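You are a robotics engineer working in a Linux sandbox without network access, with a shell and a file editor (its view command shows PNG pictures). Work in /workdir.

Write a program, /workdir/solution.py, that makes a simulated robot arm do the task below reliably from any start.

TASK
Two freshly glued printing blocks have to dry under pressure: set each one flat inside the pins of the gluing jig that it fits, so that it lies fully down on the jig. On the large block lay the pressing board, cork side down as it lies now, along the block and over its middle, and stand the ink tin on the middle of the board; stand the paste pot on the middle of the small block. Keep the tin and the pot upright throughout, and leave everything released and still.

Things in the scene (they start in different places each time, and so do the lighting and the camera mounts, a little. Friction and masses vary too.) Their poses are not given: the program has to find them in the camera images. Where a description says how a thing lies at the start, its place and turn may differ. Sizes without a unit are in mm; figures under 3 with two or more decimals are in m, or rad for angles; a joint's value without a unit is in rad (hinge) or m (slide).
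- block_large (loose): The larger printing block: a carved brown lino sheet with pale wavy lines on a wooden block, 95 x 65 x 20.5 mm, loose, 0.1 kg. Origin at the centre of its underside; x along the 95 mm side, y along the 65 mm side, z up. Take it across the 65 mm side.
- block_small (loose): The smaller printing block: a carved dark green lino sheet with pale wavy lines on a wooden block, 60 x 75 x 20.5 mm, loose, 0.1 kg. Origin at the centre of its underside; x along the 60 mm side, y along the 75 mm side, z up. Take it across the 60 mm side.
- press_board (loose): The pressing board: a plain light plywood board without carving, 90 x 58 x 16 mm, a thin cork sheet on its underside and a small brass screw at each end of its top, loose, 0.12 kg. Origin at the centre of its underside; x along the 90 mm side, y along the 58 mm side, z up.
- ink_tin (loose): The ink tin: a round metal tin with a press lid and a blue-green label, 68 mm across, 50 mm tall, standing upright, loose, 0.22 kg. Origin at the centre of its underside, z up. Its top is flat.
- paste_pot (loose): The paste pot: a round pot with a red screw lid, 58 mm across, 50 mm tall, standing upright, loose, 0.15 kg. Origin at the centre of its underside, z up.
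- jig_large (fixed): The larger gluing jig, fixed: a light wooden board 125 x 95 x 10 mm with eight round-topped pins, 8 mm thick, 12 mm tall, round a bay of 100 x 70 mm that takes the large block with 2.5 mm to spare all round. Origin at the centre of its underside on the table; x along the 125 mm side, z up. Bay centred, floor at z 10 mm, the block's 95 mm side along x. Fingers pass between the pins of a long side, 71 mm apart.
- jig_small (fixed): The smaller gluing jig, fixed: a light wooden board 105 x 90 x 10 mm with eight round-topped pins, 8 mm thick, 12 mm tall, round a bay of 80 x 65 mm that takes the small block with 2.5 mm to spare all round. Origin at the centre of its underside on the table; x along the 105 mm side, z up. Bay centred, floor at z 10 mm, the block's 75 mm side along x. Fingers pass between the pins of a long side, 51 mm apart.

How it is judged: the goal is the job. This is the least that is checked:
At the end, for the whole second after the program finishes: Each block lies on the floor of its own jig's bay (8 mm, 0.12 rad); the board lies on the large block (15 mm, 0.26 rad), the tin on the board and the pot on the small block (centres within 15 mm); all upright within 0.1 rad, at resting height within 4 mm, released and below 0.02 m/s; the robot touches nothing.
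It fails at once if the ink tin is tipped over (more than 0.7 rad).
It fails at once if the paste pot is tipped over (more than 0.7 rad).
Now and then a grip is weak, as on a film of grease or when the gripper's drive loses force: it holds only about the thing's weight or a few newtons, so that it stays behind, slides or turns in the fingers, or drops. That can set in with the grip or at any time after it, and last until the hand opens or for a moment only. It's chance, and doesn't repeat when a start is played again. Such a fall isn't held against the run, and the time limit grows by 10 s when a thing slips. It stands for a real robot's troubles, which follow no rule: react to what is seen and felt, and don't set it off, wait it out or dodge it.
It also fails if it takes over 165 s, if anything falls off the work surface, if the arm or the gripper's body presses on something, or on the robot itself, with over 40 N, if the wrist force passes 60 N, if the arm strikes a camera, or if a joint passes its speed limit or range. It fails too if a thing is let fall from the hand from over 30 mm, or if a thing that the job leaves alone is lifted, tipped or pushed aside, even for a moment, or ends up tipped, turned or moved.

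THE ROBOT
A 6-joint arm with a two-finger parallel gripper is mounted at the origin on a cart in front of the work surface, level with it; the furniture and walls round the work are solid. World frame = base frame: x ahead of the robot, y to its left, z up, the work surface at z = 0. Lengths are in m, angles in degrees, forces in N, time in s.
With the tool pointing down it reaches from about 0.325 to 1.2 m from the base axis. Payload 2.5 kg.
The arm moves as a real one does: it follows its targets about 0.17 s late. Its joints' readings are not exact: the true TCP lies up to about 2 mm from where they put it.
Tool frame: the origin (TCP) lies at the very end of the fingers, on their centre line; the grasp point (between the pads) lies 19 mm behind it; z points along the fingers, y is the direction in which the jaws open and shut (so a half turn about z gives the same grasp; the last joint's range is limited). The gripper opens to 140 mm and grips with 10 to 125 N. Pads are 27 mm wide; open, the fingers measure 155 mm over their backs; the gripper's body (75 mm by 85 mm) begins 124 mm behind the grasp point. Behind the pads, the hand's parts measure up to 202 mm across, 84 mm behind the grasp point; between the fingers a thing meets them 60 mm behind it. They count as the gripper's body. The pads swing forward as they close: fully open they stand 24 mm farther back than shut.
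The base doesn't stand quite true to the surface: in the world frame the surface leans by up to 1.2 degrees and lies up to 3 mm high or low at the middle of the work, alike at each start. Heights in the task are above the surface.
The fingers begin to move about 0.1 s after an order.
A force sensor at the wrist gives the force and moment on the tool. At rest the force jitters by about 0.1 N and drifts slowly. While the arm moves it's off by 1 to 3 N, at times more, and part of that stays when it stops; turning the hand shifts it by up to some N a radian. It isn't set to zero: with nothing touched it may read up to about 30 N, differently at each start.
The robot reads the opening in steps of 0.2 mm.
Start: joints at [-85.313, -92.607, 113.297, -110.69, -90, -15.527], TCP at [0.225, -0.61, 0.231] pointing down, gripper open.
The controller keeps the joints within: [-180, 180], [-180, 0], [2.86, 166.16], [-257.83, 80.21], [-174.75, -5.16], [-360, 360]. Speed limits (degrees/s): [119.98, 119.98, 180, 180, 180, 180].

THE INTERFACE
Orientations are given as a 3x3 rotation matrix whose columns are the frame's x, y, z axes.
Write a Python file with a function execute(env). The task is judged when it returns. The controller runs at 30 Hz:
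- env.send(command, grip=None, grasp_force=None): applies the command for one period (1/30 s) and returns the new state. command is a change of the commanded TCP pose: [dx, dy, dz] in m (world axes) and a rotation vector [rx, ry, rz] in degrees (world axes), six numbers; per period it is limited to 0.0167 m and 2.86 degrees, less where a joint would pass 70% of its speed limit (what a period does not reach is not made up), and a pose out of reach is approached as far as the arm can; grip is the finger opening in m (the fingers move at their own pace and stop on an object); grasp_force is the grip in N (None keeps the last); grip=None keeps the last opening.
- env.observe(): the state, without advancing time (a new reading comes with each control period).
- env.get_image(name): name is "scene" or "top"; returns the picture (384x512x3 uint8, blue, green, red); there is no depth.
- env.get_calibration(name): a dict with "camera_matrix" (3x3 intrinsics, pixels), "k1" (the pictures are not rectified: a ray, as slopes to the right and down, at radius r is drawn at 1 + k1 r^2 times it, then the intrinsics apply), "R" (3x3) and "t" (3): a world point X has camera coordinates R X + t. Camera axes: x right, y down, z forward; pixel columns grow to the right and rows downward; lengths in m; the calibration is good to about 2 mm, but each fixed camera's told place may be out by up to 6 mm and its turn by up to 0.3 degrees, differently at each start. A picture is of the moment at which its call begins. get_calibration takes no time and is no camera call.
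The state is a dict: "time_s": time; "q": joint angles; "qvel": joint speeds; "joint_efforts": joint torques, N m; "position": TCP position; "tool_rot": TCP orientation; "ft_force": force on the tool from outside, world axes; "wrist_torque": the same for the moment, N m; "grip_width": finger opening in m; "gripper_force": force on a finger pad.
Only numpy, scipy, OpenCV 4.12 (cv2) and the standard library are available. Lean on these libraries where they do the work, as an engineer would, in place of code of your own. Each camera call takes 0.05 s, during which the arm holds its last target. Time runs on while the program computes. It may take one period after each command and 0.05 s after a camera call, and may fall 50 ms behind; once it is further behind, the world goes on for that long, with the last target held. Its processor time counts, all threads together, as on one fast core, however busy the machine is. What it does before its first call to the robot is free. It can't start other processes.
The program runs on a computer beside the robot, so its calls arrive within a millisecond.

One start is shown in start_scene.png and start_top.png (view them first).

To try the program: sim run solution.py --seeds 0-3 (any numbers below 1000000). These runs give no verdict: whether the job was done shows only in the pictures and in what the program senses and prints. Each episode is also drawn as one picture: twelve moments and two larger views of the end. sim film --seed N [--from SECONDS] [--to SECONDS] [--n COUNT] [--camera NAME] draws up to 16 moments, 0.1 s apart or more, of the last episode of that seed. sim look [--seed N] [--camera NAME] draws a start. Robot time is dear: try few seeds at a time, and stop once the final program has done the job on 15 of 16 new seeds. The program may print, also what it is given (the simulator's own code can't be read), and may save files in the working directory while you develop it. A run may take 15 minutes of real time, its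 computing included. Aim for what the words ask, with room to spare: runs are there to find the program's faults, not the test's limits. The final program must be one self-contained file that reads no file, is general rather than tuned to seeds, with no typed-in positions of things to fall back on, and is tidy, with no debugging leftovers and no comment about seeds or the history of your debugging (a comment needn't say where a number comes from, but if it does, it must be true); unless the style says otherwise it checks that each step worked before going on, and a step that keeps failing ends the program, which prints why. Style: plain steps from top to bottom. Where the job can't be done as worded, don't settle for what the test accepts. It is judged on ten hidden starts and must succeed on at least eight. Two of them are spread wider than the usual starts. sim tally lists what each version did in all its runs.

View /workdir/start_scene.png

View /workdir/start_top.png

```bash
cd /workdir; ls -la; sim --help; nproc; python3 -c "import cv2,scipy,numpy;print(cv2.__version__,scipy.__version__,numpy.__version__)"
```

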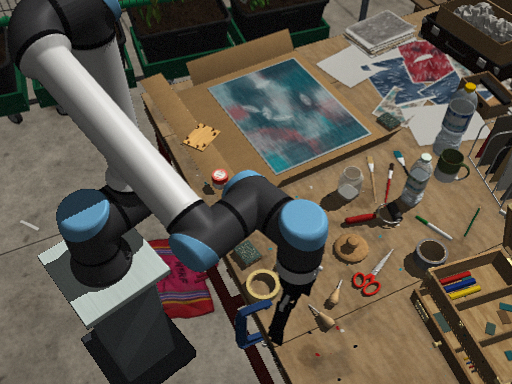

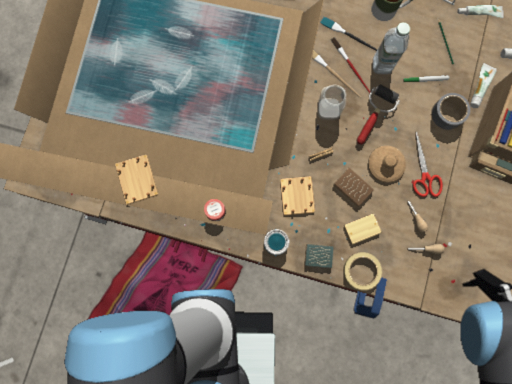

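```text
total 664
drwxr-xr-x  3 agent agent   4096 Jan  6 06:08 .
drwxr-xr-x 23 root  root    4096 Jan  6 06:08 ..
drwxr-xr-x  2 agent agent   4096 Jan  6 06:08 pics
-rw-r--r--  1 agent agent 372651 Jan  1  1970 start_scene.png
-rw-r--r--  1 agent agent 293007 Jan  1  1970 start_top.png
usage: sim [-h] {run,look,film,tally} ...

positional arguments:
  {run,look,film,tally}

options:
  -h, --help            show this help message and exit
4
4.12.0 1.16.1 2.3.5
```

```bash
cd /workdir; for c in run look film tally; do sim $c --help; done; ls pics; sim look --seed 1; sim look --seed 2 --camera top; ls pics
```

```bash
cd /workdir; python3 -c "
import cv2
a=cv2.imread('start_top.png');cv2.imwrite('/tmp/a.png',cv2.resize(a[120:320,90:430],None,fx=4.5,fy=4.5,interpolation=cv2.INTER_CUBIC))"
```

View /tmp/a.png

```text
usage: sim run [-h] [--seeds SEEDS] [--film] program

positional arguments:
  program

options:
  -h, --help     show this help message and exit
  --seeds SEEDS
  --film
usage: sim look [-h] [--seed SEED] [--camera CAMERA]

options:
  -h, --help       show this help message and exit
  --seed SEED
  --camera CAMERA
usage: sim film [-h] [--seed SEED] [--from START] [--to STOP] [--n N]
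                [--camera CAMERA]

options:
  -h, --help       show this help message and exit
  --seed SEED
  --from START
  --to STOP
  --n N
  --camera CAMERA
usage: sim tally [-h] [program]

positional arguments:
  program

options:
  -h, --help  show this help message and exit
picture: /workdir/pics/look_1.png
picture: /workdir/pics/look_2.png
look_1.png
look_2.png
```

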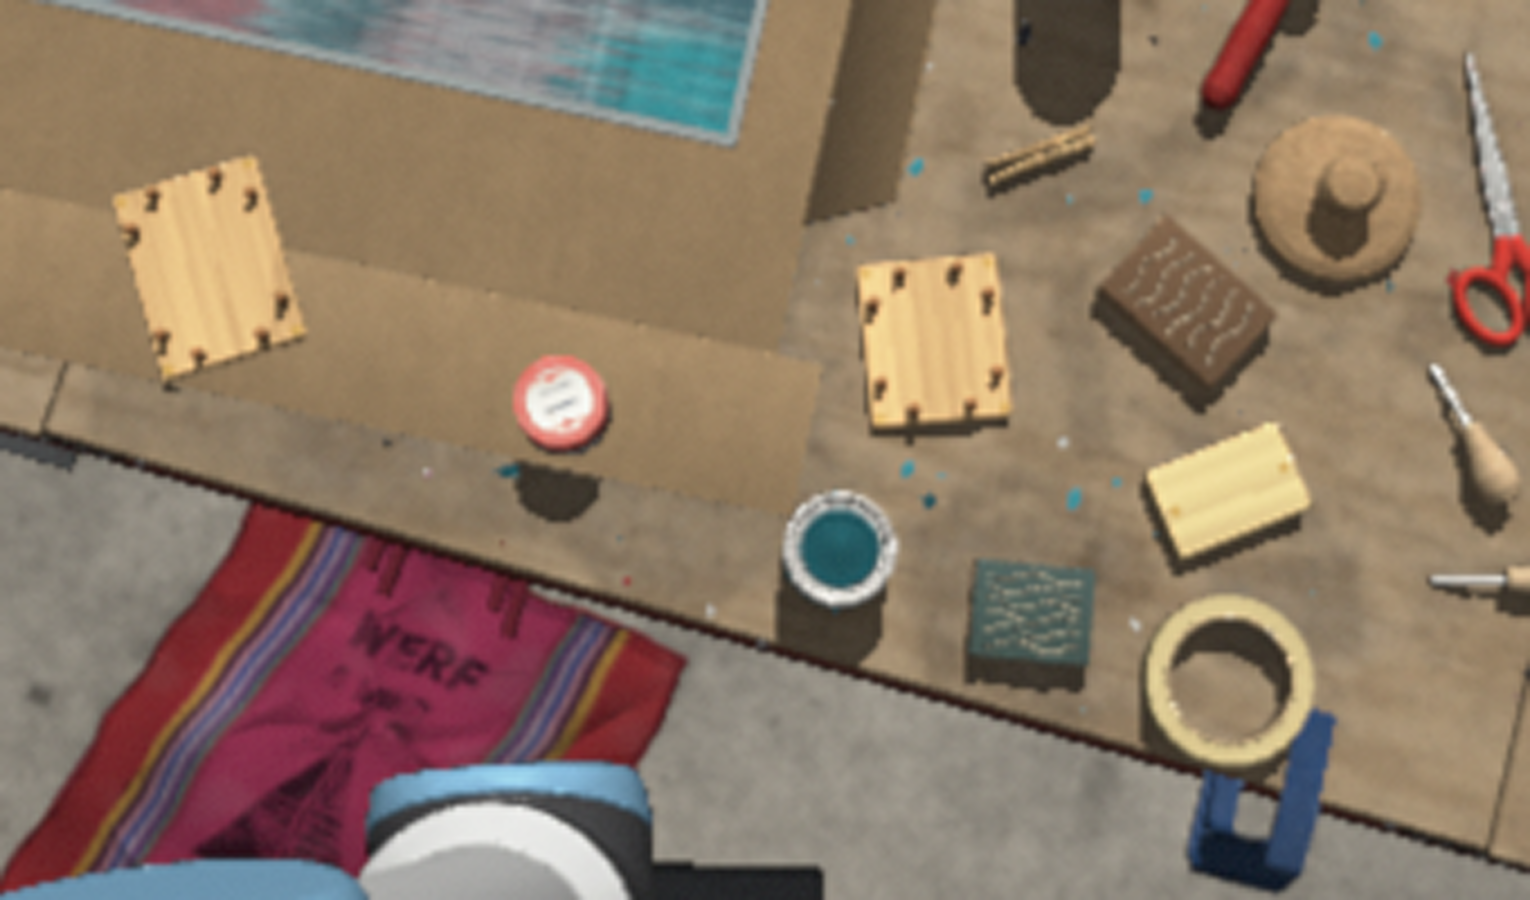

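View /workdir/pics/look_1.png

View /workdir/pics/look_2.png

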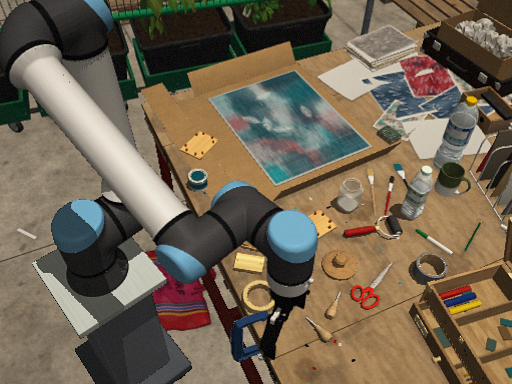

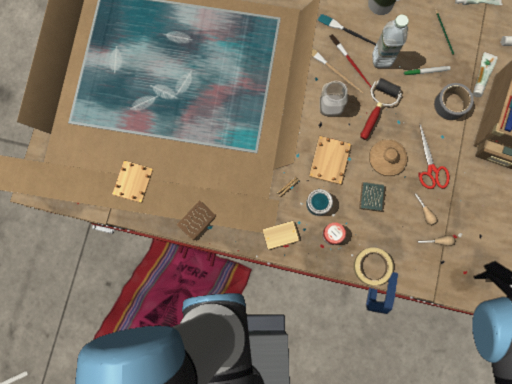

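```bash
cd /workdir; mkdir -p data; cat > probe.py <<'E'
import numpy as np, cv2, pickle, time, os
def execute(env):
    d={}
    for n in ("top","scene"):
        d[n]=env.get_image(n); d[n+"2"]=env.get_image(n); d[n+"_cal"]=env.get_calibration(n)
        print(n,d[n+"_cal"])
    d['s']=env.observe(); print(d['s'])
    k=len([f for f in os.listdir('data') if f.startswith('p')])
    pickle.dump(d,open('data/p%d.pkl'%k,'wb'))
E
time sim run probe.py --seeds 0-1; ls data pics
time (for s in $(seq 3 14); do sim look --seed $s --camera top >/dev/null; done)
python3 -c "
import cv2,numpy as np
im=[cv2.resize(cv2.imread('pics/look_%d.png'%s)[90:320,40:470],None,fx=1.4,fy=1.4,interpolation=cv2.INTER_CUBIC) for s in range(3,15)]
cv2.imwrite('/tmp/a.png',np.vstack([np.hstack(im[i:i+3]) for i in range(0,12,3)]))"
```

View /tmp/a.png

```text
seed 0: ran (1.5 s)
  peaks (forces smoothed over 0.04 s; joint_speed as a share of its limit): {'wrist_N': 0.04, 'joint_speed': 0.0}
  printed:
    top {'camera_matrix': array([[482.94322771,   0.        , 260.76620357],
           [  0.        , 482.94322771, 205.78676431],
           [  0.        ,   0.        ,   1.        ]]), 'k1': 0.0014995243895045368, 'R': array([[ 0.00255233, -0.99996745, -0.00765383],
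           [-0.9876221 , -0.00132031, -0.15684653],
           [ 0.15683132,  0.00795942, -0.98759333]]), 't': array([-0.08427715,  0.52021339,  1.27098826])}
    scene {'camera_matrix': array([[516.88415622,   0.        , 245.8566794 ],
           [  0.        , 516.88415622, 198.30975345],
           [  0.        ,   0.        ,   1.        ]]), 'k1': 0.011130181905416045, 'R': array([[ 0.76668198, -0.64062028, -0.04247818],
           [-0.51034539, -0.56795408, -0.64573659],
           [ 0.3895463 ,  0.51675315, -0.76237777]]), 't': array([-0.44668271,  0.21261923,  1.64534291])}
    {'time_s': 0.2, 'q': array([ -85.31437287,  -92.60654991,  113.29538785, -110.68940496,
            -90.00042485,  -15.52696387]), 'qvel': array([-0.06281268, -0.00035991,  0.02619777,  0.01762169, -0.03718942,
            0.01073236]), 'joint_efforts': array([ 2.89357305e-01, -3.92609690e+01, -4.49033381e+01, -4.28429560e+00,
            4.06910970e-02, -2.13620988e-02]), 'position': array([ 0.22457764, -0.60999716,  0.23122089]), 'tool_rot': array([[ 3.45504429e-01, -9.38417119e-01, -6.58177969e-06],
           [-9.38417119e-01, -3.45504429e-01, -1.04690700e-05],
           [ 7.55032045e-06,  9.79356477e-06, -1.00000000e+00]]), 'ft_force': array([  3.7884807 ,   7.55811218, -12.78982843]), 'wrist_torque': array([ 0.24538553, -0.00911448,  0.06494256]), 'gripper_force': 0.0, 'grip_width': 0.13991900000000002}
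seed 1: ran (1.5 s)
  peaks (forces smoothed over 0.04 s; joint_speed as a share of its limit): {'wrist_N': 0.04, 'joint_speed': 0.0}
  printed:
    top {'camera_matrix': array([[482.94322771,   0.        , 260.76620357],
           [  0.        , 482.94322771, 205.78676431],
           [  0.        ,   0.        ,   1.        ]]), 'k1': 0.0014995243895045368, 'R': array([[-0.01912393, -0.99980065, -0.00573906],
           [-0.99099423,  0.01971575, -0.13244516],
           [ 0.13253191,  0.0031545 , -0.99117372]]), 't': array([-0.0906751 ,  0.48994453,  1.27849749])}
    scene {'camera_matrix': array([[516.88415622,   0.        , 245.8566794 ],
           [  0.        , 516.88415622, 198.30975345],
           [  0.        ,   0.        ,   1.        ]]), 'k1': 0.011130181905416045, 'R': array([[ 0.77493687, -0.63164983, -0.022166  ],
           [-0.49028202, -0.57862807, -0.65177688],
           [ 0.39886889,  0.51595353, -0.75808678]]), 't': array([-0.4647996 ,  0.23413035,  1.62641982])}
    {'time_s': 0.2, 'q': array([ -85.31618587,  -92.60682072,  113.29689014, -110.69157704,
            -89.99921894,  -15.52694581]), 'qvel': array([-0.01639283, -0.02520243, -0.05744643, -0.03518486, -0.0084815 ,
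           -0.00577388]), 'joint_efforts': array([ 2.71268709e-01, -3.92454248e+01, -4.49168768e+01, -4.29039721e+00,
            3.78140622e-02, -1.70624803e-03]), 'position': array([ 0.22456579, -0.61000234,  0.23121125]), 'tool_rot': array([[ 3.45474438e-01, -9.38428160e-01,  1.57352278e-05],
           [-9.38428160e-01, -3.45474439e-01, -2.51120181e-05],
           [ 2.90019440e-05, -6.09082049e-06, -1.00000000e+00]]), 'ft_force': array([ 1.11234528, -7.19492239, -3.33289609]), 'wrist_torque': array([ 0.0163029, -0.0034664,  0.0154617]), 'gripper_force': 0.0, 'grip_width': 0.13991900000000002}
2 run
data:
p0.pkl
p1.pkl

pics:
look_1.png
look_2.png

real	0m5.078s
user	0m0.026s
sys	0m0.004s

real	0m29.932s
user	0m0.371s
sys	0m0.060s
```

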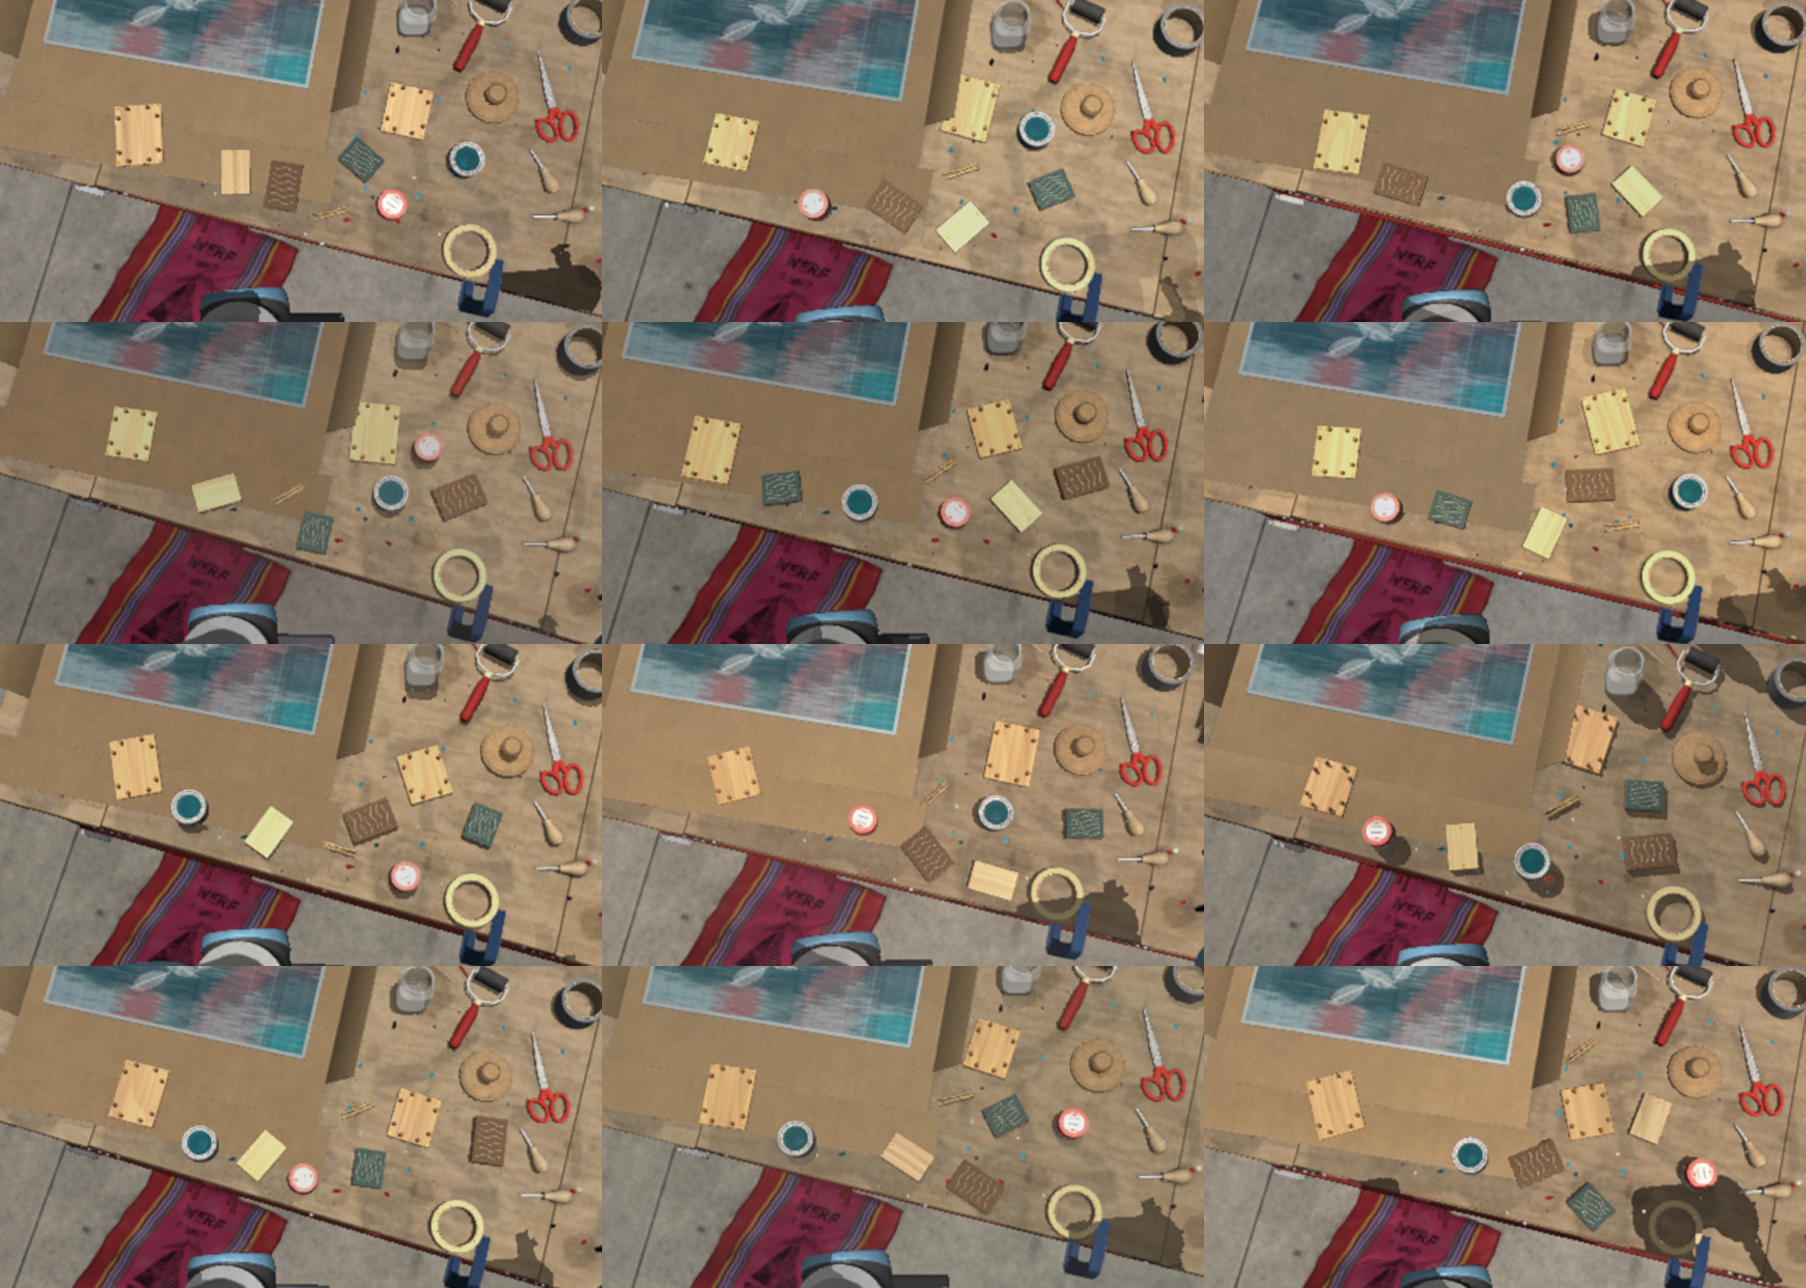

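```bash
cd /workdir; (for s in 0 1 $(seq 15 70); do sim look --seed $s --camera top >/dev/null; done); python3 -c "
import cv2,numpy as np,pickle
d=pickle.load(open('data/p0.pkl','rb'));l=cv2.imread('pics/look_0.png')
print(np.std(d['top'].astype(float)-d['top2']),np.std(d['top'].astype(float)-l))
z=lambda a:cv2.resize(a,None,fx=6,fy=6,interpolation=cv2.INTER_NEAREST)
cv2.imwrite('/tmp/a.png',np.hstack([z(d['top'][130:300,260:410]),z(cv2.imread('pics/look_4.png')[110:280,250:400])]))
cv2.imwrite('/tmp/b.png',cv2.resize(d['scene'][20:350,130:460],None,fx=4,fy=4,interpolation=cv2.INTER_CUBIC))
"
```

View /tmp/a.png

View /tmp/b.png

```text
[ WARN:0@0.024] global loadsave.cpp:275 findDecoder imread_('pics/look_0.png'): can't open/read file: check file path/integrity
Traceback (most recent call last):
  File "<string>", line 4, in <module>
    print(np.std(d['top'].astype(float)-d['top2']),np.std(d['top'].astype(float)-l))
                                                          ~~~~~~~~~~~~~~~~~~~~~~^~
TypeError: unsupported operand type(s) for -: 'float' and 'NoneType'
```

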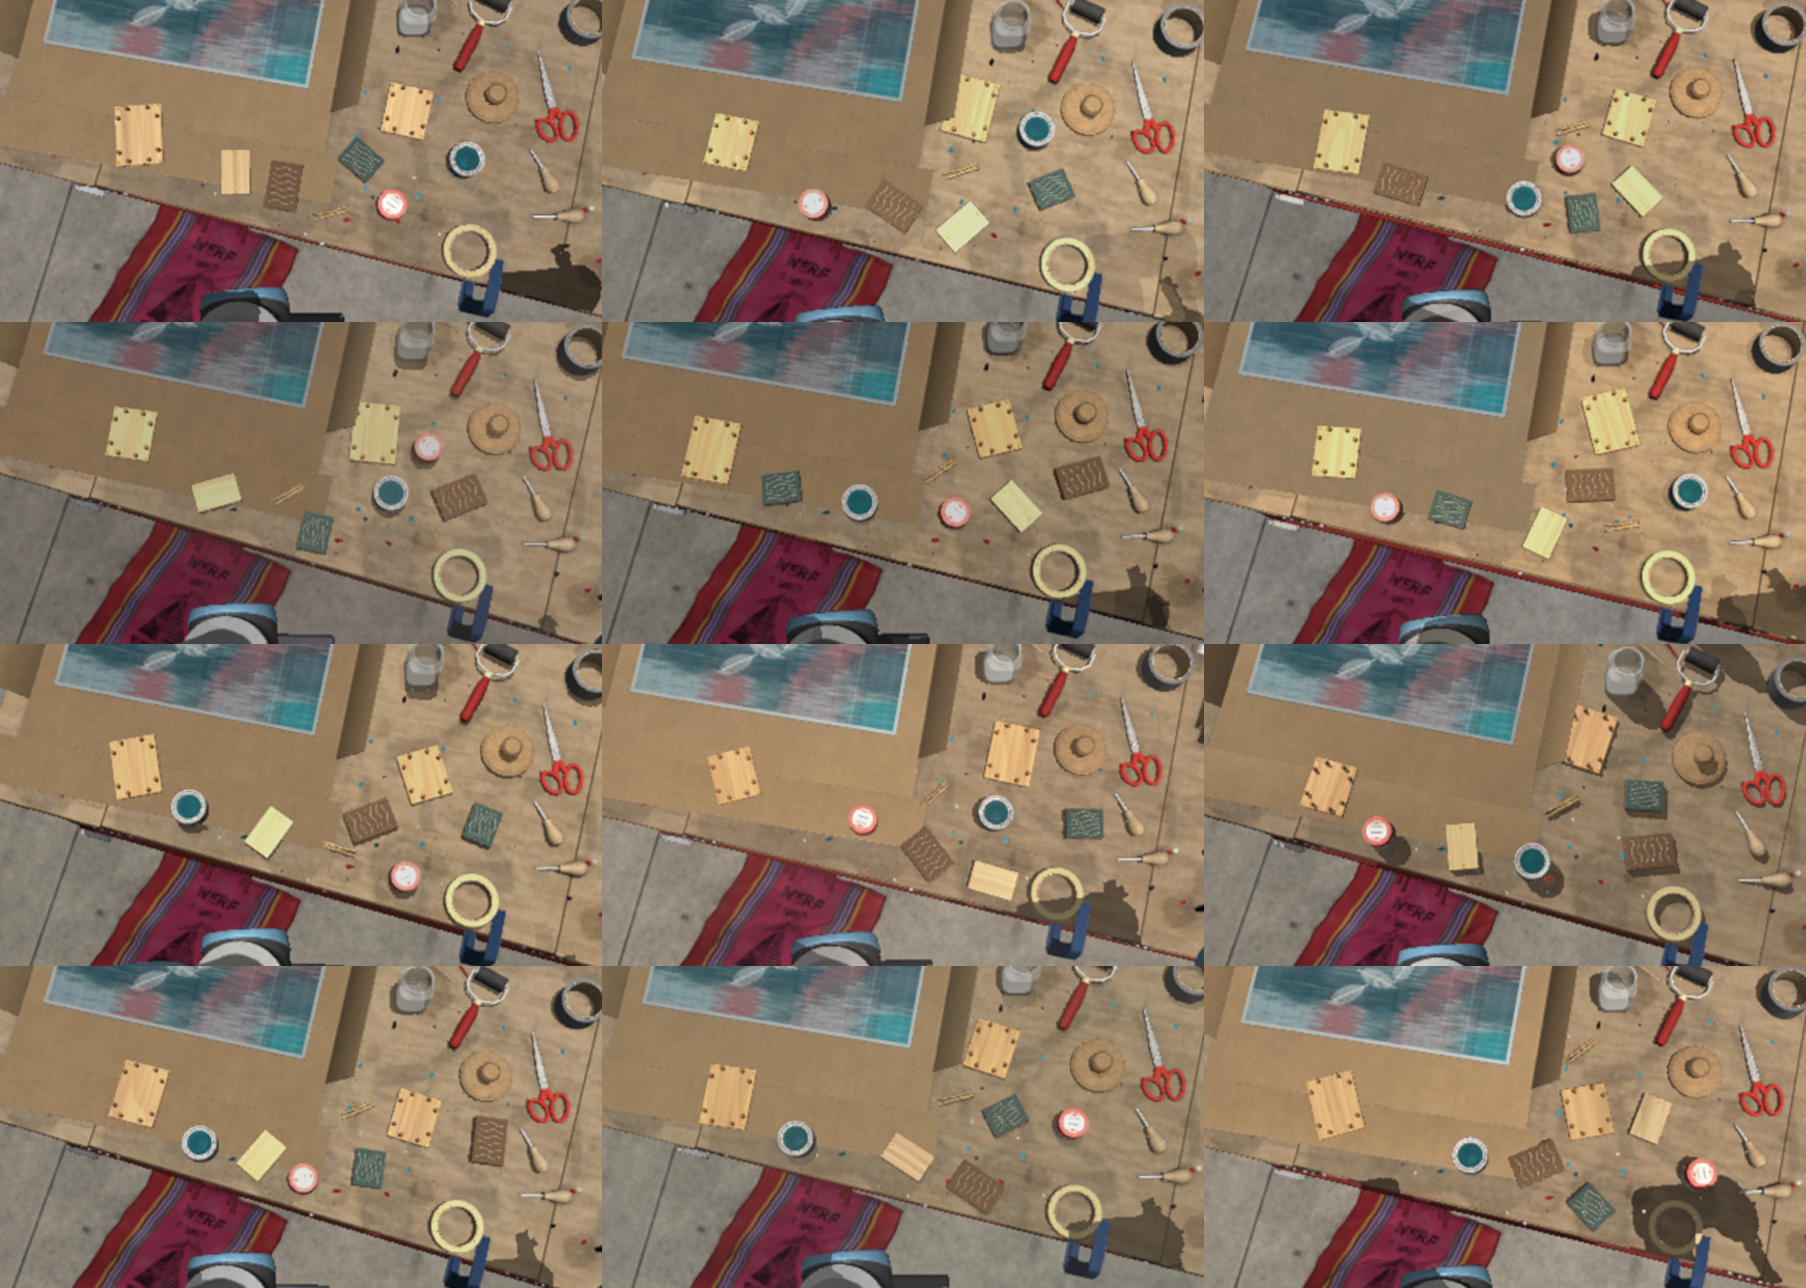

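```text
The path /tmp/b.png does not exist. Please provide a valid path.
```

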